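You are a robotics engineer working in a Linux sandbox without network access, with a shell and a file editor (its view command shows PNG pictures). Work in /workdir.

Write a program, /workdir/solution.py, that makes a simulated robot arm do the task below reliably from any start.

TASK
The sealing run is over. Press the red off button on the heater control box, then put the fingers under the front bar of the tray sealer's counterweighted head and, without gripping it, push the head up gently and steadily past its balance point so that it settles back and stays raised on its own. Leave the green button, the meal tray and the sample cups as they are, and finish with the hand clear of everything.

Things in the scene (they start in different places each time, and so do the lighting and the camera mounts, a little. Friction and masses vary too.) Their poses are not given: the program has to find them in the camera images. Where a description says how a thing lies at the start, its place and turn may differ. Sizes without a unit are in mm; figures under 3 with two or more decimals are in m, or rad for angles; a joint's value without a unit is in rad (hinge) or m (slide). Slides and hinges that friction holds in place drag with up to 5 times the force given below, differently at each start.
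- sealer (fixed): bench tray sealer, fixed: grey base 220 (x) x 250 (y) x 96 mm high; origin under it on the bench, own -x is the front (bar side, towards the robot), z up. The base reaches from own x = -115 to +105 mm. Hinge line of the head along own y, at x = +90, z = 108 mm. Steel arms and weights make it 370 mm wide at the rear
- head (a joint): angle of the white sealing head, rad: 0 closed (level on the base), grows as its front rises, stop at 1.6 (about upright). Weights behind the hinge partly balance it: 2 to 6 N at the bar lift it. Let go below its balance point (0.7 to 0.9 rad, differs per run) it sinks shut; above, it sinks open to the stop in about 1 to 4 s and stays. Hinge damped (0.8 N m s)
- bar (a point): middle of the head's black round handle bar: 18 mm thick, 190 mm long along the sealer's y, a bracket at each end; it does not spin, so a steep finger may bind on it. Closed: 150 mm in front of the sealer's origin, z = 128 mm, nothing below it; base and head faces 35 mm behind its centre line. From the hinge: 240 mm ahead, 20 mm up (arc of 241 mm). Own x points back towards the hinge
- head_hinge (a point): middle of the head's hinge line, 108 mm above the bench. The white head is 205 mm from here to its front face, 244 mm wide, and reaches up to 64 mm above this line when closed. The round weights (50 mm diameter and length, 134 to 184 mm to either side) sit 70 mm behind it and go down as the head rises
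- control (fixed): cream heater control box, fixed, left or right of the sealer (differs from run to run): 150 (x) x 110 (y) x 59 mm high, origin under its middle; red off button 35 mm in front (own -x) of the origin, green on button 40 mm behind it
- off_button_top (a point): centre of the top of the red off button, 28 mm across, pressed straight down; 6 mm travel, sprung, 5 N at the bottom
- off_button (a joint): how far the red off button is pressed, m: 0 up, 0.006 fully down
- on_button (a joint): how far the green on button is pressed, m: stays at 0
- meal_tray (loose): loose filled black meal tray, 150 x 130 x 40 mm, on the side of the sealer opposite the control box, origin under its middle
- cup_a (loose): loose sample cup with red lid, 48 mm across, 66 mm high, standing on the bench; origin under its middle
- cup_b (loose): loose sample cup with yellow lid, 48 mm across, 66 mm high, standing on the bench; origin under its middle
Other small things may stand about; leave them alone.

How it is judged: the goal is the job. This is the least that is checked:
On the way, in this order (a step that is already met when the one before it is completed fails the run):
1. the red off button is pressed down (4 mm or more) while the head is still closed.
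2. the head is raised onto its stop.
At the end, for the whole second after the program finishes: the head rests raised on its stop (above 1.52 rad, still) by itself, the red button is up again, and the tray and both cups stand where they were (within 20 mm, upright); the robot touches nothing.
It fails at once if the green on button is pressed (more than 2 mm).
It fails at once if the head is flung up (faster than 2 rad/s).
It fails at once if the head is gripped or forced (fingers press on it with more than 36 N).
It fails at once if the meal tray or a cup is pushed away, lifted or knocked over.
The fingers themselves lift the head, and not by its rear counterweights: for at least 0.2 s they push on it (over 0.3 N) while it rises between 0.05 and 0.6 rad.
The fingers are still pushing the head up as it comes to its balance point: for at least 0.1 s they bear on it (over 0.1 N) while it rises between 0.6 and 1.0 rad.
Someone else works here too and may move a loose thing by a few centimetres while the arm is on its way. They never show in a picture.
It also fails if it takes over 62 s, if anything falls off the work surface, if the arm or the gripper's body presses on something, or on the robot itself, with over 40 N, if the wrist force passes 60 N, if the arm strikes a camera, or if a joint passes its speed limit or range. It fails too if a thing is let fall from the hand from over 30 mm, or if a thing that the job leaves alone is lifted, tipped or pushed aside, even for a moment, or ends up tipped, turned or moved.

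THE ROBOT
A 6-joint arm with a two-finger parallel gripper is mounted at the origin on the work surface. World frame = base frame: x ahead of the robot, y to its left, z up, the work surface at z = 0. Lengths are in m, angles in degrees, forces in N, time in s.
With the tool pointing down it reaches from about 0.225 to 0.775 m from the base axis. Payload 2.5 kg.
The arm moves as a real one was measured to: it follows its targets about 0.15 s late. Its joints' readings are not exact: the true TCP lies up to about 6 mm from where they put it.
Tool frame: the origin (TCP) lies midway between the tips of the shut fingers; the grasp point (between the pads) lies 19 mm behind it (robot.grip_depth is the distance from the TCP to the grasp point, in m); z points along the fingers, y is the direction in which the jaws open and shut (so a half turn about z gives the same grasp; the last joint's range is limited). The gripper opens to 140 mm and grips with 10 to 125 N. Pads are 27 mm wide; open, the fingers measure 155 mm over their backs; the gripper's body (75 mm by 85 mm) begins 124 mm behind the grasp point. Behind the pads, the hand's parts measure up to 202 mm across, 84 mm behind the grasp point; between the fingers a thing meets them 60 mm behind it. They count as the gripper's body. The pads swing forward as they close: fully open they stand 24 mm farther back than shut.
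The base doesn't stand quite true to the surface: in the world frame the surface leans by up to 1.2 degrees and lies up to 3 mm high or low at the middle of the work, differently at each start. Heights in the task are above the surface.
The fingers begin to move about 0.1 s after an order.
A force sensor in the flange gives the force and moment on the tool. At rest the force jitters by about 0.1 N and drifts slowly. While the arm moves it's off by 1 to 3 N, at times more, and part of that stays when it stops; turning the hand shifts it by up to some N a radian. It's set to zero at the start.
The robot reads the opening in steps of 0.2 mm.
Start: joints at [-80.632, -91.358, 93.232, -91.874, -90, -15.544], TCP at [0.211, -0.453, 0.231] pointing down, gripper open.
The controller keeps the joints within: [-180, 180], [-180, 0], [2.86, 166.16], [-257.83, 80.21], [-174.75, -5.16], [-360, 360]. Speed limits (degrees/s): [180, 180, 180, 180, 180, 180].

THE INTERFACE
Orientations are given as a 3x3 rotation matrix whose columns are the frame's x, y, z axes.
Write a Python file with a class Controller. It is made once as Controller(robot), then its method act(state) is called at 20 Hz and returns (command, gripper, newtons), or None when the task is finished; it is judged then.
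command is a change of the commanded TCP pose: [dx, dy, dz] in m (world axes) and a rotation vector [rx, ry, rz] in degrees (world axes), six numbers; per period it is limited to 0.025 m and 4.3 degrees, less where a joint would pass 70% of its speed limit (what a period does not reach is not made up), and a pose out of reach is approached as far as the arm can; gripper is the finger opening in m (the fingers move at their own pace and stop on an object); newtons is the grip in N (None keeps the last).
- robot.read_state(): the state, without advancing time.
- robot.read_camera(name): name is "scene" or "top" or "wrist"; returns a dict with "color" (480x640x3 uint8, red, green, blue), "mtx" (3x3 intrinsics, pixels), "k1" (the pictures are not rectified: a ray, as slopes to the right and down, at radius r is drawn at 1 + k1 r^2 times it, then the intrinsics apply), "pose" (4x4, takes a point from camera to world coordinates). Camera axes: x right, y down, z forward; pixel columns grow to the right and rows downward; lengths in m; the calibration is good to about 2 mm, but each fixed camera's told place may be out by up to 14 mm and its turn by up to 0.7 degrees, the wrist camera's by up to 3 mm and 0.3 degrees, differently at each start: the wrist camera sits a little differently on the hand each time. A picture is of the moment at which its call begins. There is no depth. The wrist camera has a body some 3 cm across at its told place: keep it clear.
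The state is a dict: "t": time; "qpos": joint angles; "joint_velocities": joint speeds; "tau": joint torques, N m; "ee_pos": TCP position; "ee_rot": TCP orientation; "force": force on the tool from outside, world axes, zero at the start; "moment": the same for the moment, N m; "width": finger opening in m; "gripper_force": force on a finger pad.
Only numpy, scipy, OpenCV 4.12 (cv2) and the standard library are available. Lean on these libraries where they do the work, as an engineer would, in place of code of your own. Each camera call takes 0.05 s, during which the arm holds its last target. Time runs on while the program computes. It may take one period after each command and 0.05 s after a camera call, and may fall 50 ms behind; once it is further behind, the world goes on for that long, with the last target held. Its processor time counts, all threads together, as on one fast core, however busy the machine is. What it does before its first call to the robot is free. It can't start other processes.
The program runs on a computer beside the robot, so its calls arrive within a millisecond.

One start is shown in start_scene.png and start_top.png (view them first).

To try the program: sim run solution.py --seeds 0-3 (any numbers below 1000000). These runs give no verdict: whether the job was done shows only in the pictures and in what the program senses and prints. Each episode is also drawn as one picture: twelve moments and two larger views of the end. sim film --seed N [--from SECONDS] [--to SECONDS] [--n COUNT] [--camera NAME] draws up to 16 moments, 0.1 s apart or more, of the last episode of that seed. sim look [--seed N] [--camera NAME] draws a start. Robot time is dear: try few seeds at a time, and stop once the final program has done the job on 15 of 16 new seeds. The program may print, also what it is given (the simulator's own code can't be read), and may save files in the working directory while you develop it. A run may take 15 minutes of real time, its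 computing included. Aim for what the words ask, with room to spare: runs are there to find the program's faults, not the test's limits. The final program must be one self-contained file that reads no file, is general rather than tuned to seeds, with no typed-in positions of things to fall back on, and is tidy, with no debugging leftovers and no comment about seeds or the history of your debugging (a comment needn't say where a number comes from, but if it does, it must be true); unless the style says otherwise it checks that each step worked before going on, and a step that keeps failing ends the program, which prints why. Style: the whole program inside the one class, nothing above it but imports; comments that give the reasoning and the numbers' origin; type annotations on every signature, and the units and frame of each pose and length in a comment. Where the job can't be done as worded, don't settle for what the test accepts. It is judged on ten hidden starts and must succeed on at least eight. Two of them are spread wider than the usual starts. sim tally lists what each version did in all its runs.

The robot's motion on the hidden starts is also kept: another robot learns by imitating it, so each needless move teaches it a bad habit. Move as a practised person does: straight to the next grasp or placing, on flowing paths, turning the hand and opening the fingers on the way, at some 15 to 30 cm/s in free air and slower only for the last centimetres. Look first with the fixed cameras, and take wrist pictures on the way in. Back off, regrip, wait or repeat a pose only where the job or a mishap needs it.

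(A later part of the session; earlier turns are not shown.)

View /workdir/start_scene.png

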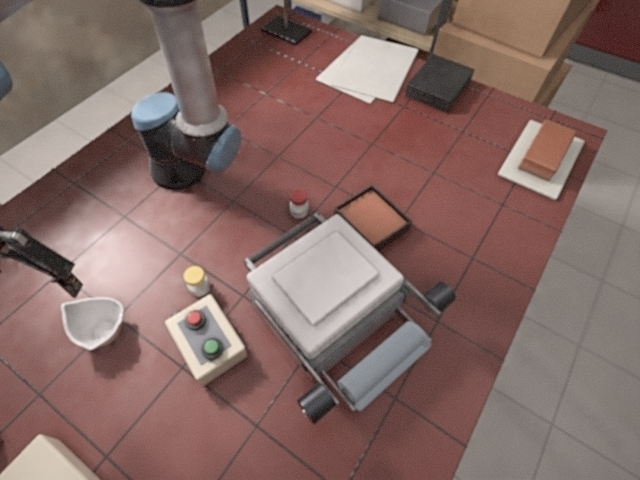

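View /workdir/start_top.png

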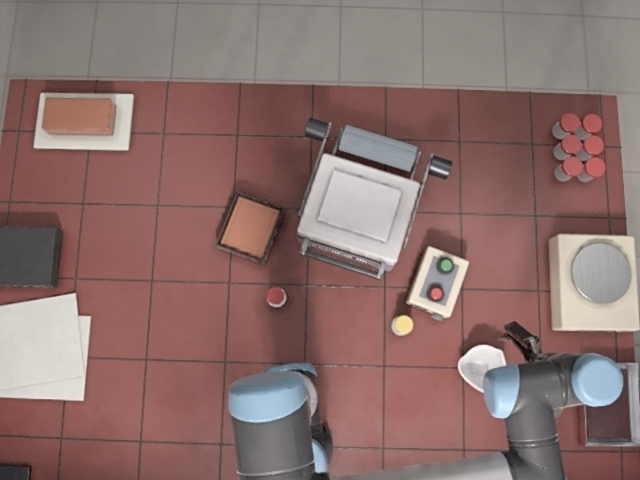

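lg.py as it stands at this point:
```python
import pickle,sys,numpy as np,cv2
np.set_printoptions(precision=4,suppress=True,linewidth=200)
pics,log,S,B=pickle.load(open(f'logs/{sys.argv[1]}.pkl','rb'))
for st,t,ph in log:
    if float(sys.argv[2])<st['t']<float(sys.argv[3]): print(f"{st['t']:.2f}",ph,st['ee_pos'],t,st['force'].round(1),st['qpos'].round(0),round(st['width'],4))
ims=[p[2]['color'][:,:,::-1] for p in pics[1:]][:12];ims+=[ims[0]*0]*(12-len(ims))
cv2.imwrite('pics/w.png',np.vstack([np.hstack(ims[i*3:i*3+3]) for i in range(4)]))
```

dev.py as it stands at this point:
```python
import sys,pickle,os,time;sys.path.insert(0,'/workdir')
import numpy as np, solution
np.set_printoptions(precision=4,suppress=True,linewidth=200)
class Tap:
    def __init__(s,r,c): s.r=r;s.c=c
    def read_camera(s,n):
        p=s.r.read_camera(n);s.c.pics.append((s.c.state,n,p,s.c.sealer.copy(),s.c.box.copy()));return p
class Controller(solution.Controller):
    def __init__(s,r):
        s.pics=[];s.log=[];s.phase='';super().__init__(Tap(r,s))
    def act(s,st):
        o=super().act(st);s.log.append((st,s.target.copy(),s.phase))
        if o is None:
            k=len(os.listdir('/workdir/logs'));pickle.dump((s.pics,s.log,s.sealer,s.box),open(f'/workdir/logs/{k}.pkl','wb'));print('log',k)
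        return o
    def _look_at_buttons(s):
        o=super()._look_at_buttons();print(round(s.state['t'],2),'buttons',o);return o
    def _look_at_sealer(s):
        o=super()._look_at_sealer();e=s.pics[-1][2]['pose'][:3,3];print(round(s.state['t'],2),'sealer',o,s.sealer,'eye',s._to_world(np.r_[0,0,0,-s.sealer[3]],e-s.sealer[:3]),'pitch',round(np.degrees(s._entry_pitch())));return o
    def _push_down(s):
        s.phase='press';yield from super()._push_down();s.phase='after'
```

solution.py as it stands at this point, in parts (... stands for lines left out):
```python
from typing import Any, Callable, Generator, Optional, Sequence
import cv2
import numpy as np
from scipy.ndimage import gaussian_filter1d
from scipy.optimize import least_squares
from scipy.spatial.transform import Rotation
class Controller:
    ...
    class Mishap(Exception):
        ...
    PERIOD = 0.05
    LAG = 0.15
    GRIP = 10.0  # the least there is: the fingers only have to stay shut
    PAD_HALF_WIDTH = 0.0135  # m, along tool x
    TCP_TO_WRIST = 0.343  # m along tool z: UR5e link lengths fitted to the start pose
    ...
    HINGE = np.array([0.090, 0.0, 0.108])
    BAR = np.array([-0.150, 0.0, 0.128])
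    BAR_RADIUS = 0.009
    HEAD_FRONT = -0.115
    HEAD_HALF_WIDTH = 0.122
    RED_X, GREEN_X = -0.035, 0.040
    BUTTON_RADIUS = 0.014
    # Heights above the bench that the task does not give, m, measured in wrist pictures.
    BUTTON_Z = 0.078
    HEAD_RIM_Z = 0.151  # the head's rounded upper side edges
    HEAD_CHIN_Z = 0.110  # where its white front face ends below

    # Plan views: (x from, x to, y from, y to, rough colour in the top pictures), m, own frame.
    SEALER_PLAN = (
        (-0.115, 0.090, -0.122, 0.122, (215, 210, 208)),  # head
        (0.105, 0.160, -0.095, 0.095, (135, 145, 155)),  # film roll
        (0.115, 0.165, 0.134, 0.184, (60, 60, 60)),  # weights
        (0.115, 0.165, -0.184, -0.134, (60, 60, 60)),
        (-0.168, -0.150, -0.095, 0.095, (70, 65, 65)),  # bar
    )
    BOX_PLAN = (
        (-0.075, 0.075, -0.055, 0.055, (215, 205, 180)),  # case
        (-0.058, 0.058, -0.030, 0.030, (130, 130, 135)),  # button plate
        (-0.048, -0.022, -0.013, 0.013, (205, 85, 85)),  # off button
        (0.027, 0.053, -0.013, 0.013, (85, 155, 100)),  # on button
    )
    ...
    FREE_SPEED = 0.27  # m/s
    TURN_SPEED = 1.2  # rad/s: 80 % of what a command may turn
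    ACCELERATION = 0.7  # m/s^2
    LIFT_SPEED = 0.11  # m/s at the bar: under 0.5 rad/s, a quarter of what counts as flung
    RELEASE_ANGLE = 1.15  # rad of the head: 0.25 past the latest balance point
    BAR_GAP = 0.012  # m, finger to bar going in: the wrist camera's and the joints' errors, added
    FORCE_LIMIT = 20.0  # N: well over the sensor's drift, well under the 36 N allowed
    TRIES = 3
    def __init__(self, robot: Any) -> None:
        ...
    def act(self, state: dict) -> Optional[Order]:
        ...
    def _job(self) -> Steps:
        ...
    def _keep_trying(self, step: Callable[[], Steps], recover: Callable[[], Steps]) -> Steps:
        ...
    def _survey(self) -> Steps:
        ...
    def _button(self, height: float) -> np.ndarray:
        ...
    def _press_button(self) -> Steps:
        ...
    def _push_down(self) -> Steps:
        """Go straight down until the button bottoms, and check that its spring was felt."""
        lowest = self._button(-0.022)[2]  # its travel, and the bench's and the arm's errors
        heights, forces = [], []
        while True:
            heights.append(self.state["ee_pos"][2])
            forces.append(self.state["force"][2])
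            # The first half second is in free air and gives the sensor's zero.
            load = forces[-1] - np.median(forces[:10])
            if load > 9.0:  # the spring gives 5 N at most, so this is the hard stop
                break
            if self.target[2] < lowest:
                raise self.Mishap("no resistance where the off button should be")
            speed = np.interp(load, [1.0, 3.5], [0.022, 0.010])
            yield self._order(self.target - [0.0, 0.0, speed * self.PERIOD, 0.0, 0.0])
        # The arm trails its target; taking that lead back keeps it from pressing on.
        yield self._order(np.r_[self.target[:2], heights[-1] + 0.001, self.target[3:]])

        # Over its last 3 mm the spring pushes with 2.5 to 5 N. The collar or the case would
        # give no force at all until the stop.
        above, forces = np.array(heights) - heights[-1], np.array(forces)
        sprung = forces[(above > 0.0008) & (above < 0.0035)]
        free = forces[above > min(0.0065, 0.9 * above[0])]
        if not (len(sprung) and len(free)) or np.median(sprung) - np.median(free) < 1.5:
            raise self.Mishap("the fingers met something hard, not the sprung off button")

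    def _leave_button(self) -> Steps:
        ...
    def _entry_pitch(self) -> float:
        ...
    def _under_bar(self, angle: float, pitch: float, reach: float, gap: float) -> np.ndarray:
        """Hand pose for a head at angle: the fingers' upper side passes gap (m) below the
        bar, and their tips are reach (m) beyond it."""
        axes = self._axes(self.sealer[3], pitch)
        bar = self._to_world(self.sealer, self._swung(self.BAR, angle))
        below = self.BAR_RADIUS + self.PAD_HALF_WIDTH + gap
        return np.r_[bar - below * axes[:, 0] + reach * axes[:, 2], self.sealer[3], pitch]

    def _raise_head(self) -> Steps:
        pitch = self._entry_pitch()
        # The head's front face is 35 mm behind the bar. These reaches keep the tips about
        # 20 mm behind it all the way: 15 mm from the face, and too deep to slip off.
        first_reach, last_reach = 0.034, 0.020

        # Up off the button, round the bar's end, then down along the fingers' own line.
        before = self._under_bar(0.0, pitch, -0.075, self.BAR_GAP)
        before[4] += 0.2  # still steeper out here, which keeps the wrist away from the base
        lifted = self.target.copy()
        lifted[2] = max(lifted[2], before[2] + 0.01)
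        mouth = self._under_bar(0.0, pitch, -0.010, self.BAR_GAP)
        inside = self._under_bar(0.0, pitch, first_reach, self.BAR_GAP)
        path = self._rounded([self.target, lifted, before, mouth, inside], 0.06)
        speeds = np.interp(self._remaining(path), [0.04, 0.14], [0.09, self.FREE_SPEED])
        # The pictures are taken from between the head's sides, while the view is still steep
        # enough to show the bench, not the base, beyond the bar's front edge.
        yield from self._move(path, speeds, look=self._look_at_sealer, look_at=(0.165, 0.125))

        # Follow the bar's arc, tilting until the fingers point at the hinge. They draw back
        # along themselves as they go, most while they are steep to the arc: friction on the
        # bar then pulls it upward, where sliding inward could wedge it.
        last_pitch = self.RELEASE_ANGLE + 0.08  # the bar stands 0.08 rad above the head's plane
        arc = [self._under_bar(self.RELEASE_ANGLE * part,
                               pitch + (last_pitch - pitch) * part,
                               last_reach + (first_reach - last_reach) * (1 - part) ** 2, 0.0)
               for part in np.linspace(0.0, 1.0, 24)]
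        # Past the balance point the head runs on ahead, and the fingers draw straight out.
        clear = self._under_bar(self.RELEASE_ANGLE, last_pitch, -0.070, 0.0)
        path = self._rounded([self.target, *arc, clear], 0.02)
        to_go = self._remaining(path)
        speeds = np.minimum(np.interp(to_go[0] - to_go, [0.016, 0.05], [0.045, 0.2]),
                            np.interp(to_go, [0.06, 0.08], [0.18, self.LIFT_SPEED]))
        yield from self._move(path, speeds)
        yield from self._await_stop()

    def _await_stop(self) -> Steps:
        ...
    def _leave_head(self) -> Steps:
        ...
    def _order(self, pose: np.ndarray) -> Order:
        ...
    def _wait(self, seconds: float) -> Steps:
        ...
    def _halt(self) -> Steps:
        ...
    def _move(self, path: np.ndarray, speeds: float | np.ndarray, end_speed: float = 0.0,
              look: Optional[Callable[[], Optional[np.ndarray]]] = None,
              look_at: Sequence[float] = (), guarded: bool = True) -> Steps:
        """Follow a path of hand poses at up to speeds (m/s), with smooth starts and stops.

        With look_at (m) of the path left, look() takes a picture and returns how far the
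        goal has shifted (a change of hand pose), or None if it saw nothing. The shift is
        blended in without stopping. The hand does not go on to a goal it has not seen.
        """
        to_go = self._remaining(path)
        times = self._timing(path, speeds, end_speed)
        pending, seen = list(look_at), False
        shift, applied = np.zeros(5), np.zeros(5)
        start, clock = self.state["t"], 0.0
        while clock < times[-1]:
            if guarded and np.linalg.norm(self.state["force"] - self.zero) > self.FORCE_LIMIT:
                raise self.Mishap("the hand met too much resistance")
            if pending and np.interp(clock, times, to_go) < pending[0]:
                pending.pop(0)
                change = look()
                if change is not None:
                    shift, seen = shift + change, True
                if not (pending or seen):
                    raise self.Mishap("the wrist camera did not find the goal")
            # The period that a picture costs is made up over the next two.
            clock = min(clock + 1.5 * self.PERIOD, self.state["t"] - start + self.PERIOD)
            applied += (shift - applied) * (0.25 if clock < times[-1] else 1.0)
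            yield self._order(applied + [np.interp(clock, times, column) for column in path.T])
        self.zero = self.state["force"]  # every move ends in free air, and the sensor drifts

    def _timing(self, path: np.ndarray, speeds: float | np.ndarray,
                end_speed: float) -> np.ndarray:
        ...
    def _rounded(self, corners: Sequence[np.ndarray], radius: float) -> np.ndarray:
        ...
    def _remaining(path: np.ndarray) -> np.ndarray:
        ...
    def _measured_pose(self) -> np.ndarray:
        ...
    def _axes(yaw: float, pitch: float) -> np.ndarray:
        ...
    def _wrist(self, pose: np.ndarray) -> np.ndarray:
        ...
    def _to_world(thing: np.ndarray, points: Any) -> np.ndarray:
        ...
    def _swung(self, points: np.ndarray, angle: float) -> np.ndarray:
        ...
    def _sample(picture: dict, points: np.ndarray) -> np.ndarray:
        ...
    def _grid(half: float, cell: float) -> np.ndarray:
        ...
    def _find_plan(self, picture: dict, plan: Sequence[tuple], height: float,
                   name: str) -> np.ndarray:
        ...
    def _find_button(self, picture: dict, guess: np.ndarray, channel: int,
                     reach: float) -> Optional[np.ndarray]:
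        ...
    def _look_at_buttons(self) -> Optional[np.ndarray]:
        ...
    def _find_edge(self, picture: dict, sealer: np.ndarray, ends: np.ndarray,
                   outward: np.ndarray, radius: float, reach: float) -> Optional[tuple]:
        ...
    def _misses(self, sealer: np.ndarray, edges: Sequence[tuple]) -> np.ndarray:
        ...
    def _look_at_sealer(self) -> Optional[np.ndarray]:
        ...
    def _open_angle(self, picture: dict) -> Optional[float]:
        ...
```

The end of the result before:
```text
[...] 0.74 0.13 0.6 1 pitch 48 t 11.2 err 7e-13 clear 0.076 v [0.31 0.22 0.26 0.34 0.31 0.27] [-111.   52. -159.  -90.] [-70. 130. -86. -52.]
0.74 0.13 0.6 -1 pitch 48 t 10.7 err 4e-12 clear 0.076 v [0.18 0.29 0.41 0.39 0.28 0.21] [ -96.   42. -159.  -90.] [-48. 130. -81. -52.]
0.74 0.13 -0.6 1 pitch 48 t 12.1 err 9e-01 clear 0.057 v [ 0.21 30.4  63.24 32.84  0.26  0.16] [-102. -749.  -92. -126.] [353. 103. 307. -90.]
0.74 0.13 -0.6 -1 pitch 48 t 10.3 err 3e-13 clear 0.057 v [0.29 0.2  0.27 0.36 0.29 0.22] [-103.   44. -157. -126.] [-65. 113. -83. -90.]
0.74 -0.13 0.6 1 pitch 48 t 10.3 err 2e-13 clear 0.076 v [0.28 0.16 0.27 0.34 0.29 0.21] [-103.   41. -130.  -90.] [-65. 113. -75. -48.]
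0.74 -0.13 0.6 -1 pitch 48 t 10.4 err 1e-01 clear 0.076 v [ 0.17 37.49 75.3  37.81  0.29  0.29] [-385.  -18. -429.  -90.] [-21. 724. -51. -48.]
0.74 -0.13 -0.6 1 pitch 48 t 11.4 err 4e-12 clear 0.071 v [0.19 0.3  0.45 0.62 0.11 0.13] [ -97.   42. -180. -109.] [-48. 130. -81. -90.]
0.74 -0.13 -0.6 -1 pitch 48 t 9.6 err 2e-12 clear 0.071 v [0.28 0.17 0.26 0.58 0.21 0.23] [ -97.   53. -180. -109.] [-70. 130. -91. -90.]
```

```bash
cd /workdir; sed -i 's/HEAD_CHIN_Z = 0.110/HEAD_CHIN_Z = 0.113/; s/clock + 1.5 \* self.PERIOD/clock + 1.25 * self.PERIOD/; s/made up over the next two/made up over the next four/' solution.py
python3 - <<'E'
s=open('dev.py').read()
s+='''    def _open_angle(s,p):
        a=super()._open_angle(p);s.angs=getattr(s,'angs',[])+[None if a is None else round(a,3)];return a
    def _await_stop(s):
        s.phase='await';yield from super()._await_stop();print('angles',s.angs)
    def _move(s,path,*a,**k):
        if s.phase=='after' and 'look' not in k: s.phase='lift'
        yield from super()._move(path,*a,**k)
'''
open('dev.py','w').write(s)
E
cat > an.py <<'E'
import pickle,sys,numpy as np,solution,cv2
np.set_printoptions(precision=1,suppress=True,linewidth=220)
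for k in sys.argv[1:]:
    pics,log,S,B=pickle.load(open(f'logs/{k}.pkl','rb'));c=solution.Controller(None);c.sealer=S
    P=[(st['ee_pos'][2],st['force'][2]) for st,t,ph in log if ph=='press'];z,f=np.array(P).T;a=z-z[-1]
    print(k,f"bottom z {z[-1]*1e3:.1f} spring {np.median(f[(a>.0008)&(a<.0035)])-np.median(f[a>min(.0065,.9*a[0])]):.2f}", 'F@mm',np.interp([8,6,5,4,3,2,1],a[::-1]*1e3,f[::-1])-np.median(f[:10]))
    L=[st for st,t,ph in log if ph=='lift'];F=np.array([st['force'] for st in L]);F0=np.median(F[:5],0);N=np.linalg.norm(F-F0,axis=1)
    i=np.argmax(N>2.5);st=L[i];d=(c._to_world(S,c.BAR)-st['ee_pos'])@st['ee_rot']
    print(f"   first touch: n err {(d[0]-.0225)*1e3:.1f} mm, reach {-d[2]*1e3:.1f}; peak {N.max():.1f}",N[::5])
E
sim run dev.py --seeds 5-7; python3 an.py 1 2 3
```

```text
seed 5: ran (24.71 s, 0.11 s of it while the program computed)
  peaks (forces smoothed over 0.04 s; joint_speed as a share of its limit): {'wrist_N': 31.98, 'joint_speed': 0.39}
  printed:
    2.96 buttons [-0.001 -0.     0.     0.     0.   ]
    3.26 buttons [0.001 0.    0.    0.    0.   ]
    Try 1 failed: the hand met too much resistance
    10.36 sealer [ 0.0062  0.0076  0.0015 -0.0241  0.    ] [0.5925 0.1086 0.0015 0.2901] eye [-0.178  -0.0235  0.4727] pitch 52
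    10.66 sealer [-0.0008  0.0003 -0.0004 -0.0011  0.    ] [0.5918 0.1087 0.0012 0.2889] eye [-0.2147 -0.0225  0.4401] pitch 52
    Try 2 failed: the hand met too much resistance
    17.16 sealer [ 0.001  -0.0002 -0.0003  0.0005  0.    ] [0.5928 0.1086 0.0009 0.2894] eye [-0.1717 -0.0176  0.4763] pitch 52
    17.46 sealer [-0.0008 -0.0004  0.0003  0.0038  0.    ] [0.5917 0.1088 0.0012 0.2933] eye [-0.2119 -0.0175  0.4428] pitch 52
    Try 3 failed: the hand met too much resistance
    Giving up: the hand met too much resistance
    log 2
seed 6: ran (28.02 s, 0.07 s of it while the program computed)
  peaks (forces smoothed over 0.04 s; joint_speed as a share of its limit): {'wrist_N': 33.13, 'joint_speed': 0.5}
  printed:
    3.12 buttons [0.003 0.009 0.    0.    0.   ]
    3.42 buttons [0.001 0.    0.    0.    0.   ]
    6.62 sealer [-0.003  -0.0073  0.0073  0.0309  0.    ] [ 0.5871  0.0569  0.0073 -0.1785] eye [-0.1942  0.082   0.3932] pitch 48
    6.87 sealer [-0.0014  0.0027  0.0019 -0.0005  0.    ] [ 0.5856  0.0595  0.0091 -0.179 ] eye [-0.2283  0.0387  0.3904] pitch 48
    Try 1 failed: the hand met too much resistance
    13.42 sealer [ 0.0012 -0.0031  0.0012 -0.0043  0.    ] [ 0.5867  0.0557  0.0104 -0.1833] eye [-0.1821 -0.0148  0.4713] pitch 48
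    13.77 sealer [-0.0014  0.0002 -0.0029 -0.0008  0.    ] [ 0.5853  0.0557  0.0075 -0.1841] eye [-0.2302 -0.0165  0.4354] pitch 48
    Try 2 failed: the hand met too much resistance
    20.37 sealer [ 0.0012 -0.0005  0.0026  0.0004  0.    ] [ 0.5865  0.0553  0.0102 -0.1836] eye [-0.1816 -0.0173  0.4704] pitch 48
    20.72 sealer [-0.0013  0.0004 -0.0023  0.0012  0.    ] [ 0.5852  0.0559  0.0079 -0.1825] eye [-0.23   -0.0174  0.4347] pitch 48
    Try 3 failed: the hand met too much resistance
    Giving up: the hand met too much resistance
    log 3
seed 7: ran (22.8 s, 0.05 s of it while the program computed)
  peaks (forces smoothed over 0.04 s; joint_speed as a share of its limit): {'wrist_N': 29.88, 'joint_speed': 0.41}
  printed:
    0.95 buttons [-0.004  0.004  0.     0.     0.   ]
    1.25 buttons [ 0.002 -0.     0.     0.     0.   ]
    Try 1 failed: the hand met too much resistance
    8.65 sealer [ 0.0008 -0.0047  0.0069  0.0417  0.    ] [ 0.5709 -0.0539  0.0069 -0.2725] eye [-0.1642 -0.0138  0.4721] pitch 56
    8.95 sealer [-0.0014  0.0031 -0.001  -0.0172  0.    ] [ 0.5686 -0.0536  0.0059 -0.2896] eye [-0.2009 -0.0172  0.4423] pitch 56
    Try 2 failed: the hand met too much resistance
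    15.35 sealer [ 0.0028 -0.0068  0.0016  0.0417  0.    ] [ 0.5733 -0.0536  0.0075 -0.2479] eye [-0.1658 -0.0122  0.4782] pitch 57
    15.65 sealer [-0.003   0.0066 -0.0016 -0.0424  0.    ] [ 0.5684 -0.054   0.0059 -0.2903] eye [-0.1981 -0.0201  0.4457] pitch 56
    Try 3 failed: the hand met too much resistance
    Giving up: the hand met too much resistance
    log 1
seed 5 drawn, picture: /workdir/pics/film_18_5.png
seed 6 drawn, picture: /workdir/pics/film_18_6.png
seed 7 drawn, picture: /workdir/pics/film_18_7.png
3 run
1 bottom z 68.1 spring 3.57 F@mm [1.6 1.4 2.9 3.1 4.  4.2 3.9]
   first touch: n err -44.3 mm, reach 65.8; peak 30.7 [ 4.4  5.3  6.4  5.4  5.6  3.9  4.9  4.7  4.3  5.4  4.1  4.3  4.5  4.5  4.5  4.4  4.5  4.3  4.6  4.   4.5  6.3  6.2  4.4  5.1  5.9  6.4 24.5  9.5  8.5  8.9  5.   6.7  5.9  5.1  7.3  5.8  4.8  5.   4.8  5.2  5.3  5.3
  4.9  5.1  4.   3.9  4.2  4.5  6.8  4.9  5.8  4.9 24.5 13.5 12.   9.3  5.5  5.4  5.7  3.4  6.6  4.9  5.3  5.3  5.4  5.4  5.2  5.5  5.3  5.3]
2 bottom z 75.8 spring 3.79 F@mm [0.8 2.2 2.2 2.5 3.  3.9 4.2]
   first touch: n err -27.1 mm, reach 53.1; peak 35.2 [ 5.8  4.8  4.6  5.9  5.9  6.3  6.9  5.   4.9  5.5  5.3  5.6  5.7  5.6  5.5  5.4  5.4  5.2  5.5  4.9  6.1  7.5  6.2  8.5  8.   9.2  7.9 23.4 16.9 12.8 11.9 13.7  8.1  7.6  6.8  7.8  6.   4.9  4.7  4.9  5.3  5.3  5.3
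  5.2  5.1  3.9  4.9  3.6  5.7  9.8  7.5  8.2  7.6  8.2 32.4 16.4 13.5 12.2  6.8  8.6  8.   6.2  4.5  6.6  5.2  5.9  6.2  6.3  6.3  6.3  6.5  6.1]
3 bottom z 73.9 spring 4.02 F@mm [0.6 1.6 2.7 3.3 3.4 3.9 5.2]
   first touch: n err 2.6 mm, reach 32.4; peak 36.0 [ 0.5  0.2 32.5  6.1  4.8  4.3  0.5  2.1  1.6  1.3  2.1  0.8  2.   2.1  2.2  2.1  2.3  2.1  2.2  2.1  2.   1.9  2.5  2.8  1.9  1.8  0.6  0.9  0.5 17.1 16.1 12.2  4.3  1.8  2.1  1.3  2.7  2.3  1.1  2.4  2.5  2.8  2.6
  2.5  2.6  2.5  2.7  2.5  3.2  3.   2.6  2.9  1.2  1.   1.3  1.7  0.3 23.8 16.9  3.5  4.4  1.   0.7  1.3  1.8  2.2  2.9  1.9  2.6  2.9  2.9  2.5  2.8  2.6  3. ]
```

```bash
cd /workdir; python3 lg.py 3 7.5 8.9; echo; python3 lg.py 2 4.3 5.4; echo;  python3 lg.py 2 11.4 12.9; sim film --seed 6 --from 7.6 --to 8.8 --n 12 --camera wrist
```

```text
7.52 after [0.4074 0.0923 0.1204] [ 0.4183  0.0897  0.1078 -0.1792  0.8385] [-2.6 -1.6 -2.6] [  -1. -122.  154. -162.  -96.    7.] 0.0
7.57 after [0.4104 0.0916 0.117 ] [ 0.4212  0.0891  0.1045 -0.1791  0.8378] [-3.7 -2.1 -1.5] [  -1. -120.  154. -165.  -96.    7.] 0.0
7.62 after [0.4133 0.0909 0.1136] [ 0.4242  0.0885  0.1012 -0.1791  0.8378] [-2.9 -1.2 -2.2] [  -1. -119.  155. -167.  -96.    7.] 0.0
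7.67 after [0.4162 0.0903 0.1103] [ 0.4271  0.0879  0.0978 -0.1791  0.8378] [-2.5 -0.  -1.5] [  -1. -118.  155. -169.  -96.    7.] 0.0
7.72 after [0.4191 0.0897 0.107 ] [ 0.43    0.0872  0.0945 -0.179   0.8378] [-2.7 -0.9 -0.1] [  -1. -116.  155. -171.  -96.    7.] 0.0
7.77 after [0.422  0.089  0.1037] [ 0.4327  0.0867  0.0914 -0.179   0.8378] [-2.6 -1.1 -0.7] [  -1. -115.  156. -172.  -96.    7.] 0.0
7.82 after [0.425  0.0884 0.1005] [ 0.4342  0.0864  0.0898 -0.179   0.8378] [-2.3 -0.6 -1.2] [  -1. -114.  156. -174.  -96.    7.] 0.0
7.87 after [0.4278 0.0878 0.0972] [ 0.4351  0.0862  0.0888 -0.179   0.8378] [-3.2 -1.  -0. ] [  -2. -112.  156. -175.  -96.    7.] 0.0
7.92 after [0.4303 0.0872 0.0942] [ 0.4351  0.0862  0.0888 -0.179   0.8378] [-2.7 -1.2 -1.7] [  -2. -111.  156. -176.  -96.    6.] 0.0
7.97 lift [0.4322 0.0868 0.0919] [ 0.4359  0.0861  0.0895 -0.179   0.8378] [-2.8 -1.  -1.1] [  -2. -110.  156. -177.  -96.    6.] 0.0
8.02 lift [0.4334 0.0865 0.0904] [ 0.4369  0.086   0.0905 -0.179   0.8378] [-2.  -0.9 -2. ] [  -2. -110.  156. -178.  -96.    6.] 0.0
8.07 lift [0.4343 0.0863 0.0896] [ 0.4386  0.0858  0.092  -0.179   0.8378] [-3.4 -1.1 -2.1] [  -2. -109.  156. -178.  -96.    6.] 0.0
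8.12 lift [0.4352 0.0862 0.0897] [ 0.4402  0.0856  0.0935 -0.179   0.8379] [-3.5 -1.  -1.5] [  -2. -109.  156. -179.  -96.    6.] 0.0
8.17 lift [0.4363 0.086  0.0902] [ 0.4416  0.0854  0.0953 -0.179   0.8385] [-2.9 -0.8 -1.6] [  -2. -109.  156. -178.  -96.    6.] 0.0
8.22 lift [0.4376 0.0859 0.0913] [ 0.4427  0.0853  0.0972 -0.179   0.8398] [-2.8 -0.8 -1.5] [  -2. -109.  155. -178.  -96.    6.] 0.0
8.27 lift [0.439  0.0857 0.0926] [ 0.4434  0.0852  0.0993 -0.179   0.8417] [-2.5 -0.3 -2.4] [  -2. -109.  155. -178.  -96.    6.] 0.0
8.32 lift [0.4404 0.0855 0.0941] [ 0.4438  0.0851  0.1016 -0.179   0.8442] [-2.6 -0.3 -1.6] [  -2. -109.  155. -178.  -95.    6.] 0.0
8.37 lift [0.4409 0.0855 0.095 ] [ 0.4439  0.0851  0.1042 -0.179   0.8475] [-19.2   0.8  -4.7] [  -2. -109.  155. -177.  -95.    6.] 0.0
8.42 lift [0.4411 0.0855 0.0958] [ 0.4411  0.0855  0.0958 -0.1787  0.8464] [-28.2   2.6  -4.1] [  -2. -109.  154. -176.  -95.    6.] 0.0
8.47 lift [0.4412 0.0855 0.0972] [ 0.4411  0.0855  0.0958 -0.1787  0.8464] [-35.3   1.9  -2.3] [  -2. -110.  154. -175.  -95.    6.] 0.0
8.52 lift [0.4412 0.0855 0.0975] [ 0.4411  0.0855  0.0958 -0.1787  0.8464] [-29.6   1.5  -0.9] [  -2. -110.  154. -175.  -95.    6.] 0.0
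8.57 lift [0.4409 0.0855 0.0966] [ 0.4411  0.0855  0.0958 -0.1787  0.8464] [-17.1   1.   -3. ] [  -2. -110.  154. -175.  -95.    6.] 0.0
8.62 lift [0.4407 0.0855 0.0959] [ 0.4411  0.0855  0.0958 -0.1787  0.8464] [-11.6   0.4  -3.7] [  -2. -110.  154. -176.  -95.    6.] 0.0
8.67 lift [0.4406 0.0856 0.0954] [ 0.4411  0.0855  0.0958 -0.1787  0.8464] [-9.6  0.5 -4.4] [  -2. -109.  154. -176.  -95.    6.] 0.0
8.72 lift [0.4406 0.0856 0.0952] [ 0.4411  0.0855  0.0958 -0.1787  0.8464] [-8.3  0.5 -4. ] [  -2. -109.  154. -176.  -95.    6.] 0.0
8.77 lift [0.4405 0.0856 0.0951] [ 0.4411  0.0855  0.0958 -0.1787  0.8464] [-7.9  0.6 -4.1] [  -2. -109.  154. -176.  -95.    6.] 0.0
8.82 lift [0.4405 0.0856 0.095 ] [ 0.4411  0.0855  0.0958 -0.1787  0.8464] [-7.9  0.4 -3.9] [  -2. -109.  154. -176.  -95.    6.] 0.0
8.87 lift [0.4405 0.0856 0.095 ] [ 0.4411  0.0855  0.0958 -0.1787  0.8464] [-7.8  0.2 -4. ] [  -2. -109.  154. -176.  -95.    6.] 0.0

4.31 press [0.3758 0.3027 0.0853] [0.3758 0.3027 0.0812 0.3142 1.5708] [-2.  -4.   0.8] [  23.  -89.  113. -114.  -90.    5.] 0.0
4.36 press [0.3758 0.3027 0.0842] [0.3758 0.3027 0.0801 0.3142 1.5708] [-1.2 -3.3  1.3] [  23.  -89.  113. -114.  -90.    5.] 0.0
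4.41 press [0.3758 0.3027 0.0831] [0.3758 0.3027 0.079  0.3142 1.5708] [-0.7 -3.4  1.4] [  23.  -89.  113. -114.  -90.    5.] 0.0
4.46 press [0.3758 0.3027 0.082 ] [0.3758 0.3027 0.0782 0.3142 1.5708] [-1.4 -2.2  2.6] [  23.  -89.  114. -114.  -90.    5.] 0.0
4.51 press [0.3758 0.3028 0.081 ] [0.3758 0.3027 0.0773 0.3142 1.5708] [-2.5 -3.3  2.6] [  23.  -89.  114. -115.  -90.    5.] 0.0
4.56 press [0.3758 0.3028 0.08  ] [0.3758 0.3027 0.0766 0.3142 1.5708] [-2.4 -4.2  3. ] [  23.  -89.  114. -115.  -90.    5.] 0.0
4.61 press [0.3758 0.3028 0.0791] [0.3758 0.3027 0.0759 0.3142 1.5708] [-2.4 -4.3  3.3] [  23.  -89.  114. -115.  -90.    5.] 0.0
4.66 press [0.3758 0.3028 0.0782] [0.3758 0.3027 0.0754 0.3142 1.5708] [-2.  -4.   4.1] [  23.  -89.  114. -115.  -90.    5.] 0.0
4.71 press [0.3758 0.3028 0.0774] [0.3758 0.3027 0.0749 0.3142 1.5708] [-2.8 -4.   4.7] [  23.  -89.  114. -115.  -90.    5.] 0.0
4.76 press [0.3758 0.3028 0.0768] [0.3758 0.3027 0.0744 0.3142 1.5708] [-2.9 -3.7  4.7] [  23.  -89.  114. -115.  -90.    5.] 0.0
4.81 press [0.3758 0.3028 0.0761] [0.3758 0.3027 0.0739 0.3142 1.5708] [-3.5 -4.2  5.1] [  23.  -89.  114. -115.  -90.    5.] 0.0
4.86 press [0.3758 0.3029 0.0758] [0.3758 0.3027 0.0768 0.3142 1.5708] [-8.4 -6.2 19.3] [  23.  -89.  114. -115.  -90.    5.] 0.0
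4.91 after [0.3759 0.3029 0.0757] [0.3759 0.3029 0.0757 0.3143 1.5697] [-11.5  -8.   25.1] [  23.  -89.  114. -116.  -90.    5.] 0.0
4.96 after [0.3758 0.3029 0.076 ] [0.3759 0.3029 0.0757 0.3143 1.5697] [-8.2 -6.1 14. ] [  23.  -89.  114. -115.  -90.    5.] 0.0
5.01 after [0.3758 0.3029 0.0761] [0.3759 0.3029 0.0757 0.3143 1.5697] [-5.9 -5.5  9.2] [  23.  -89.  114. -115.  -90.    5.] -0.0
5.06 after [0.3758 0.3029 0.0761] [0.3759 0.3029 0.0757 0.3143 1.5697] [-5.7 -5.2  9.7] [  23.  -89.  114. -115.  -90.    5.] -0.0
5.11 after [0.3758 0.3029 0.0761] [0.3759 0.3029 0.0757 0.3143 1.5697] [-5.8 -5.5  9.8] [  23.  -89.  114. -115.  -90.    5.] 0.0
5.16 after [0.3758 0.3029 0.0761] [0.3759 0.3029 0.0757 0.3143 1.5697] [-5.8 -5.8  9.9] [  23.  -89.  114. -115.  -90.    5.] 0.0
5.21 after [0.3758 0.3029 0.0761] [0.3759 0.3029 0.0757 0.3143 1.5697] [-6.1 -5.7 10.2] [  23.  -89.  114. -115.  -90.    5.] 0.0
5.26 after [0.3758 0.3029 0.0761] [0.3759 0.3029 0.0757 0.3143 1.5697] [-5.8 -5.9  9.9] [  23.  -89.  114. -115.  -90.    5.] 0.0
5.31 after [0.3758 0.3029 0.0761] [0.3759 0.3029 0.0757 0.3143 1.5697] [-5.7 -6.1  9.8] [  23.  -89.  114. -115.  -90.    5.] 0.0
5.36 after [0.3758 0.3029 0.0761] [0.3759 0.3029 0.0757 0.3143 1.5697] [-6.  -5.6 10.1] [  23.  -89.  114. -115.  -90.    5.] 0.0

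11.41 lift [0.419  0.0567 0.1119] [0.4287 0.0603 0.0985 0.289  0.925 ] [-4.1 -4.  -2.5] [ -37. -131.  151. -133.  -62.  -47.] 0.0
11.46 lift [0.4217 0.0576 0.1082] [0.4313 0.0611 0.0949 0.289  0.925 ] [-5.5 -4.9 -2.2] [ -37. -130.  152. -135.  -62.  -47.] 0.0
11.51 lift [0.4243 0.0584 0.1045] [0.4338 0.062  0.0913 0.289  0.925 ] [-4.5 -4.4 -3. ] [ -36. -129.  152. -137.  -62.  -46.] 0.0
11.56 lift [0.4269 0.0593 0.101 ] [0.4364 0.0628 0.0877 0.289  0.925 ] [-4.5 -4.2 -2.9] [ -36. -128.  153. -139.  -62.  -46.] 0.0
11.61 lift [0.4295 0.0602 0.0974] [0.4389 0.0636 0.0843 0.289  0.925 ] [-3.4 -3.5 -1.8] [ -35. -126.  153. -141.  -62.  -45.] 0.0
11.66 lift [0.432  0.0611 0.0938] [0.4403 0.0641 0.0824 0.289  0.925 ] [-4.6 -4.2 -1.9] [ -34. -125.  153. -144.  -62.  -45.] 0.0
11.71 lift [0.4346 0.0619 0.0903] [0.441  0.0643 0.0813 0.289  0.925 ] [-4.5 -5.2 -2. ] [ -34. -124.  153. -145.  -62.  -44.] 0.0
11.76 lift [0.4368 0.0627 0.0871] [0.4411 0.0643 0.0812 0.2889 0.925 ] [-5.7 -4.8 -3.9] [ -33. -122.  154. -147.  -63.  -43.] 0.0
11.81 lift [0.4385 0.0634 0.0845] [0.442  0.0646 0.0819 0.2889 0.925 ] [-4.9 -4.6 -3.6] [ -33. -121.  154. -149.  -63.  -43.] 0.0
11.86 lift [0.4396 0.0639 0.0828] [0.443  0.0648 0.0828 0.2889 0.925 ] [-4.7 -5.1 -3.1] [ -33. -121.  154. -150.  -63.  -43.] 0.0
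11.91 lift [0.4404 0.0642 0.0819] [0.4448 0.0653 0.0841 0.2889 0.925 ] [-4.1 -5.  -3.4] [ -32. -120.  154. -150.  -63.  -42.] 0.0
11.96 lift [0.4413 0.0645 0.0818] [0.4465 0.0657 0.0855 0.2889 0.9251] [-4.6 -4.1 -2.9] [ -32. -120.  154. -150.  -63.  -42.] 0.0
12.01 lift [0.4425 0.0647 0.0823] [0.448  0.0661 0.0871 0.2889 0.9256] [-4.1 -3.9 -2.8] [ -32. -120.  154. -151.  -63.  -42.] 0.0
12.06 lift [0.4438 0.0651 0.0832] [0.4491 0.0664 0.089  0.2889 0.9266] [-4.1 -4.1 -3.4] [ -32. -119.  153. -151.  -63.  -42.] 0.0
12.11 lift [0.4453 0.0654 0.0844] [0.4499 0.0666 0.0911 0.2889 0.9281] [-3.2 -4.7 -2.8] [ -31. -119.  153. -151.  -64.  -41.] 0.0
12.16 lift [0.4467 0.0658 0.0858] [0.4503 0.0667 0.0934 0.2889 0.9301] [-4.7 -4.6 -2.7] [ -31. -119.  153. -151.  -64.  -41.] 0.0
12.21 lift [0.4478 0.0661 0.0873] [0.4504 0.0667 0.0959 0.2889 0.9327] [-11.8  -5.7  -6. ] [ -31. -118.  153. -151.  -64.  -41.] 0.0
12.26 lift [0.4479 0.0661 0.0881] [0.4505 0.0667 0.0991 0.2889 0.9359] [-23.9  -9.3  -5.9] [ -30. -118.  152. -151.  -64.  -41.] 0.0
12.31 lift [0.4481 0.0662 0.0895] [0.4481 0.0662 0.0895 0.2873 0.9352] [-31.8 -10.6  -6.4] [ -30. -118.  152. -150.  -64.  -40.] 0.0
12.36 lift [0.4482 0.0661 0.0913] [0.4481 0.0662 0.0895 0.2873 0.9352] [-36.5 -11.3  -3.4] [ -30. -119.  151. -149.  -65.  -40.] 0.0
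12.41 lift [0.4482 0.066  0.0916] [0.4481 0.0662 0.0895 0.2873 0.9352] [-33.  -10.5  -1.5] [ -30. -119.  151. -149.  -65.  -40.] 0.0
12.46 lift [0.4479 0.066  0.0904] [0.4481 0.0662 0.0895 0.2873 0.9352] [-21.   -9.7  -4.9] [ -30. -119.  152. -150.  -65.  -40.] 0.0
12.51 lift [0.4477 0.0659 0.0894] [0.4481 0.0662 0.0895 0.2873 0.9352] [-16.6  -8.7  -5. ] [ -30. -118.  152. -150.  -65.  -40.] 0.0
12.56 lift [0.4476 0.0659 0.0889] [0.4481 0.0662 0.0895 0.2873 0.9352] [-14.5  -8.3  -5.2] [ -30. -118.  152. -150.  -65.  -40.] 0.0
12.61 lift [0.4476 0.0659 0.0886] [0.4481 0.0662 0.0895 0.2873 0.9352] [-13.   -7.7  -4.6] [ -30. -118.  152. -150.  -65.  -40.] 0.0
12.66 lift [0.4475 0.0659 0.0884] [0.4481 0.0662 0.0895 0.2873 0.9352] [-12.2  -7.9  -4.3] [ -30. -118.  152. -150.  -65.  -40.] 0.0
12.71 lift [0.4475 0.0659 0.0883] [0.4481 0.0662 0.0895 0.2873 0.9352] [-12.4  -7.8  -4.8] [ -30. -118.  152. -150.  -65.  -40.] 0.0
12.76 lift [0.4475 0.0659 0.0883] [0.4481 0.0662 0.0895 0.2873 0.9352] [-11.6  -7.7  -4.5] [ -30. -118.  152. -150.  -65.  -40.] 0.0
12.81 lift [0.4475 0.0659 0.0883] [0.4468 0.0657 0.0893 0.2864 0.9377] [-12.1  -7.5  -4.1] [ -30. -118.  152. -150.  -65.  -40.] 0.0
12.86 lift [0.4475 0.0659 0.0883] [0.4455 0.0653 0.0912 0.2864 0.9377] [-11.4  -7.6  -5. ] [ -30. -118.  152. -150.  -65.  -40.] 0.0
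picture: /workdir/pics/part_0_6.png
```

View /workdir/pics/part_0_6.png

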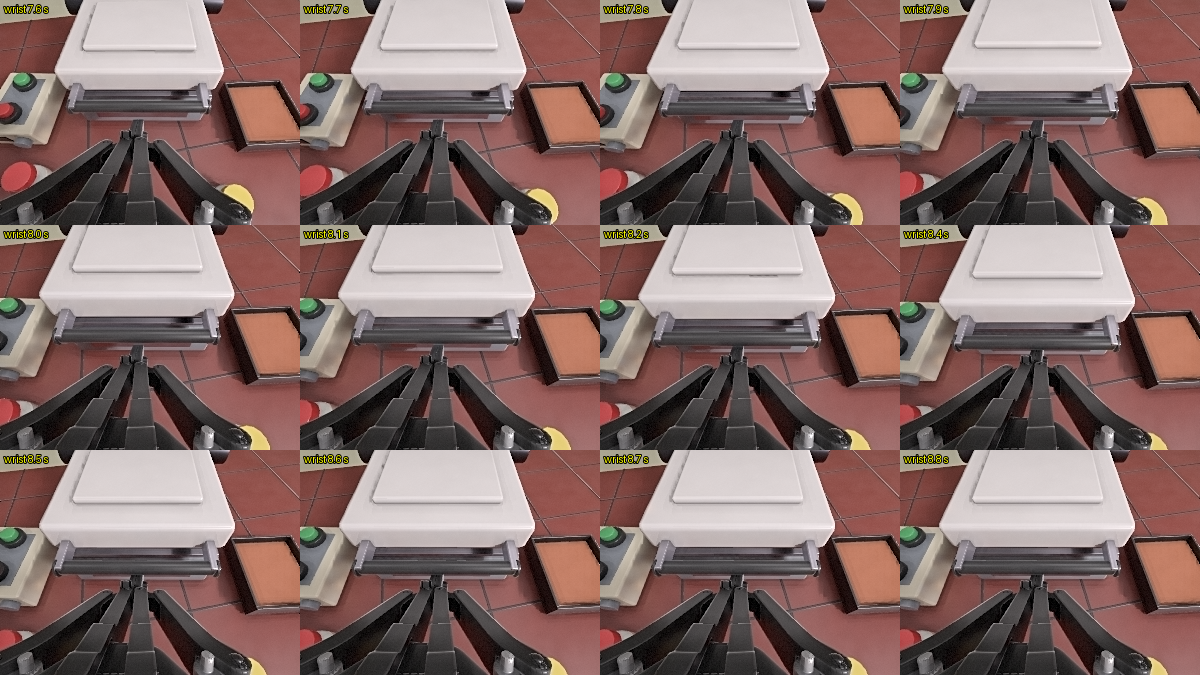

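```bash
cd /workdir; python3 - <<'E'
s=open('solution.py').read()
def rep(a,b):
    global s
    assert s.count(a)==1,a
    s=s.replace(a,b)
def block(a,b,new):
    global s
    i=s.index(a);j=s.index(b,i);s=s[:i]+new+s[j:]
block("    def _raise_head","    def _await_stop",'''    def _lifting(self, angle: float, pitch: float) -> np.ndarray:
        """Hand pose that bears on the bar at this head angle, having gone in at this pitch.

        The fingers tilt until they point at the hinge. They also draw back along themselves,
        fastest while they are steep to the arc: friction then pulls the bar upward, where
        the least sliding inward would wedge it. The tips stay 18 to 25 mm behind the bar's
        centre line: 10 mm or more from the faces behind it, and too deep to slip off.
        """
        part = angle / self.RELEASE_ANGLE
        last_pitch = self.RELEASE_ANGLE + 0.08  # the bar lies 0.08 rad above the head's plane
        return self._under_bar(angle, pitch + (last_pitch - pitch) * max(part, 0.0) ** 2,
                               0.018 + 0.024 * (1 - part) ** 2, 0.0)

    def _raise_head(self) -> Steps:
        pitch = self._entry_pitch()
        # The lift starts on the bar's arc continued downward, so that the fingers are already
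        # moving the right way whether they touch early or late.
        start = -self.BAR_GAP / np.cos(pitch) / np.linalg.norm(self.BAR - self.HINGE)

        # Up off the button, round the bar's end, then down along the fingers' own line.
        before = self._under_bar(0.0, pitch, -0.075, self.BAR_GAP)
        before[4] += 0.2  # still steeper out here, which keeps the wrist away from the base
        lifted = self.target.copy()
        lifted[2] = max(lifted[2], before[2] + 0.01)
        mouth = self._under_bar(0.0, pitch, -0.010, self.BAR_GAP)
        path = self._rounded([self.target, lifted, before, mouth], 0.06)
        inside = self._rounded([mouth, self._lifting(start, pitch)], 0.0)
        path, depth = np.vstack([path, inside[1:]]), self._remaining(inside)[0]
        speeds = np.interp(self._remaining(path), [0.05, 0.15], [0.10, self.FREE_SPEED])
        # The pictures are taken from between the head's sides, while the view is still steep
        # enough to show the bench, not the base, beyond the bar's front edge.
        yield from self._move(path, speeds, look=self._look_at_sealer,
                              look_at=(depth + 0.12, depth + 0.08))

        arc = [self._lifting(angle, pitch) for angle in np.linspace(start, self.RELEASE_ANGLE, 24)]
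        # Past the balance point the head runs on ahead, and the fingers draw straight out.
        clear = self._under_bar(self.RELEASE_ANGLE, arc[-1][4], -0.070, 0.0)
        path = self._rounded([self.target, *arc[1:], clear], 0.02)
        to_go = self._remaining(path)
        # Slow until the head is on the move, steady along the arc, brisk once clear.
        speeds = np.minimum(np.interp(to_go[0] - to_go, [0.028, 0.06], [0.05, 0.18]),
                            np.interp(to_go, [0.06, 0.08], [0.18, self.LIFT_SPEED]))
        yield from self._move(path, speeds)
        yield from self._await_stop()

''')
rep('''            if guarded and np.linalg.norm(self.state["force"] - self.zero) > self.FORCE_LIMIT:
''','''            load = np.linalg.norm(self.state["force"] - self.zero)
            # Until the arm has begun to follow, a load is only left over from the last step.
            if guarded and clock > self.LAG and load > self.FORCE_LIMIT:
''')
rep("np.interp(load, [1.0, 3.5], [0.022, 0.010])","np.interp(load, [1.3, 3.0], [0.020, 0.007])")
rep("if load > 9.0:","if load > 8.5:")
open('solution.py','w').write(s)
E
sim run dev.py --seeds 5-7; python3 an.py 4 5 6
```

```text
seed 5: ran (13.91 s, 0.11 s of it while the program computed)
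  peaks (forces smoothed over 0.04 s; joint_speed as a share of its limit): {'wrist_N': 18.79, 'joint_speed': 0.34}
  printed:
    2.96 buttons [-0.001 -0.     0.     0.     0.   ]
    3.26 buttons [0.001 0.    0.    0.    0.   ]
    6.51 sealer [ 0.0064  0.007   0.0026 -0.0228  0.    ] [0.5926 0.1083 0.0026 0.2914] eye [-0.1996  0.0641  0.4039] pitch 52
    6.71 sealer [-0.0007  0.0002 -0.0007 -0.0024  0.    ] [0.592  0.1081 0.0019 0.2889] eye [-0.2215  0.0317  0.4033] pitch 52
    angles [1.465, 1.43, 1.55, 1.59, 1.59]
    Done: the off button was pressed and the head rests on its stop.
    log 5
seed 6: ran (14.02 s, 0.07 s of it while the program computed)
  peaks (forces smoothed over 0.04 s; joint_speed as a share of its limit): {'wrist_N': 11.87, 'joint_speed': 0.53}
  printed:
    3.12 buttons [0.003 0.009 0.    0.    0.   ]
    3.42 buttons [0.001 0.    0.    0.    0.   ]
    6.82 sealer [-0.003  -0.0073  0.0073  0.0309  0.    ] [ 0.5871  0.0569  0.0073 -0.1785] eye [-0.1942  0.0819  0.3932] pitch 48
    7.07 sealer [-0.0014  0.0027  0.0018 -0.0016  0.    ] [ 0.5856  0.0593  0.009  -0.1801] eye [-0.2284  0.0386  0.3905] pitch 48
    angles [1.37, 1.5, 1.595, 1.595]
    Done: the off button was pressed and the head rests on its stop.
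    log 6
seed 7: ran (12.2 s, 0.05 s of it while the program computed)
  peaks (forces smoothed over 0.04 s; joint_speed as a share of its limit): {'wrist_N': 12.93, 'joint_speed': 0.5}
  printed:
    0.95 buttons [-0.004  0.004  0.     0.     0.   ]
    1.25 buttons [ 0.002 -0.     0.     0.     0.   ]
    4.95 sealer [-0.0013 -0.0001  0.0068  0.0264  0.    ] [ 0.5681 -0.0518  0.0068 -0.2878] eye [-0.1785 -0.1077  0.4022] pitch 56
    5.15 sealer [ 0.0003  0.0009 -0.0027 -0.0071  0.    ] [ 0.568  -0.052   0.0041 -0.2949] eye [-0.2022 -0.0759  0.4048] pitch 56
    angles [1.48, 1.465, 1.595, 1.595]
    Done: the off button was pressed and the head rests on its stop.
    log 4
seed 5 drawn, picture: /workdir/pics/film_21_5.png
seed 6 drawn, picture: /workdir/pics/film_21_6.png
seed 7 drawn, picture: /workdir/pics/film_21_7.png
3 run
4 bottom z 68.1 spring 3.13 F@mm [1.  1.9 2.9 3.1 3.1 3.8 5.1]
   first touch: n err 0.6 mm, reach 42.7; peak 6.5 [0.7 0.9 0.5 4.6 5.7 4.5 5.2 4.8 5.7 2.9 3.3 4.2 2.3 2.  1.6 0.7]
5 bottom z 75.9 spring 3.54 F@mm [0.9 1.7 2.  2.4 3.2 3.6 4.3]
   first touch: n err 2.8 mm, reach 45.7; peak 5.9 [1.5 0.7 1.2 4.8 5.9 3.9 5.6 3.6 3.4 2.9 2.6 1.9 2.4 2.6 2.1 3.2]
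6 bottom z 74.0 spring 4.27 F@mm [1.  1.9 2.7 2.8 3.4 4.5 4.3]
   first touch: n err 3.1 mm, reach 45.6; peak 6.0 [1.  0.7 4.6 3.9 6.  4.5 4.2 3.8 3.  3.  4.3 3.2 2.2 1.8 1.5 2.9]
```

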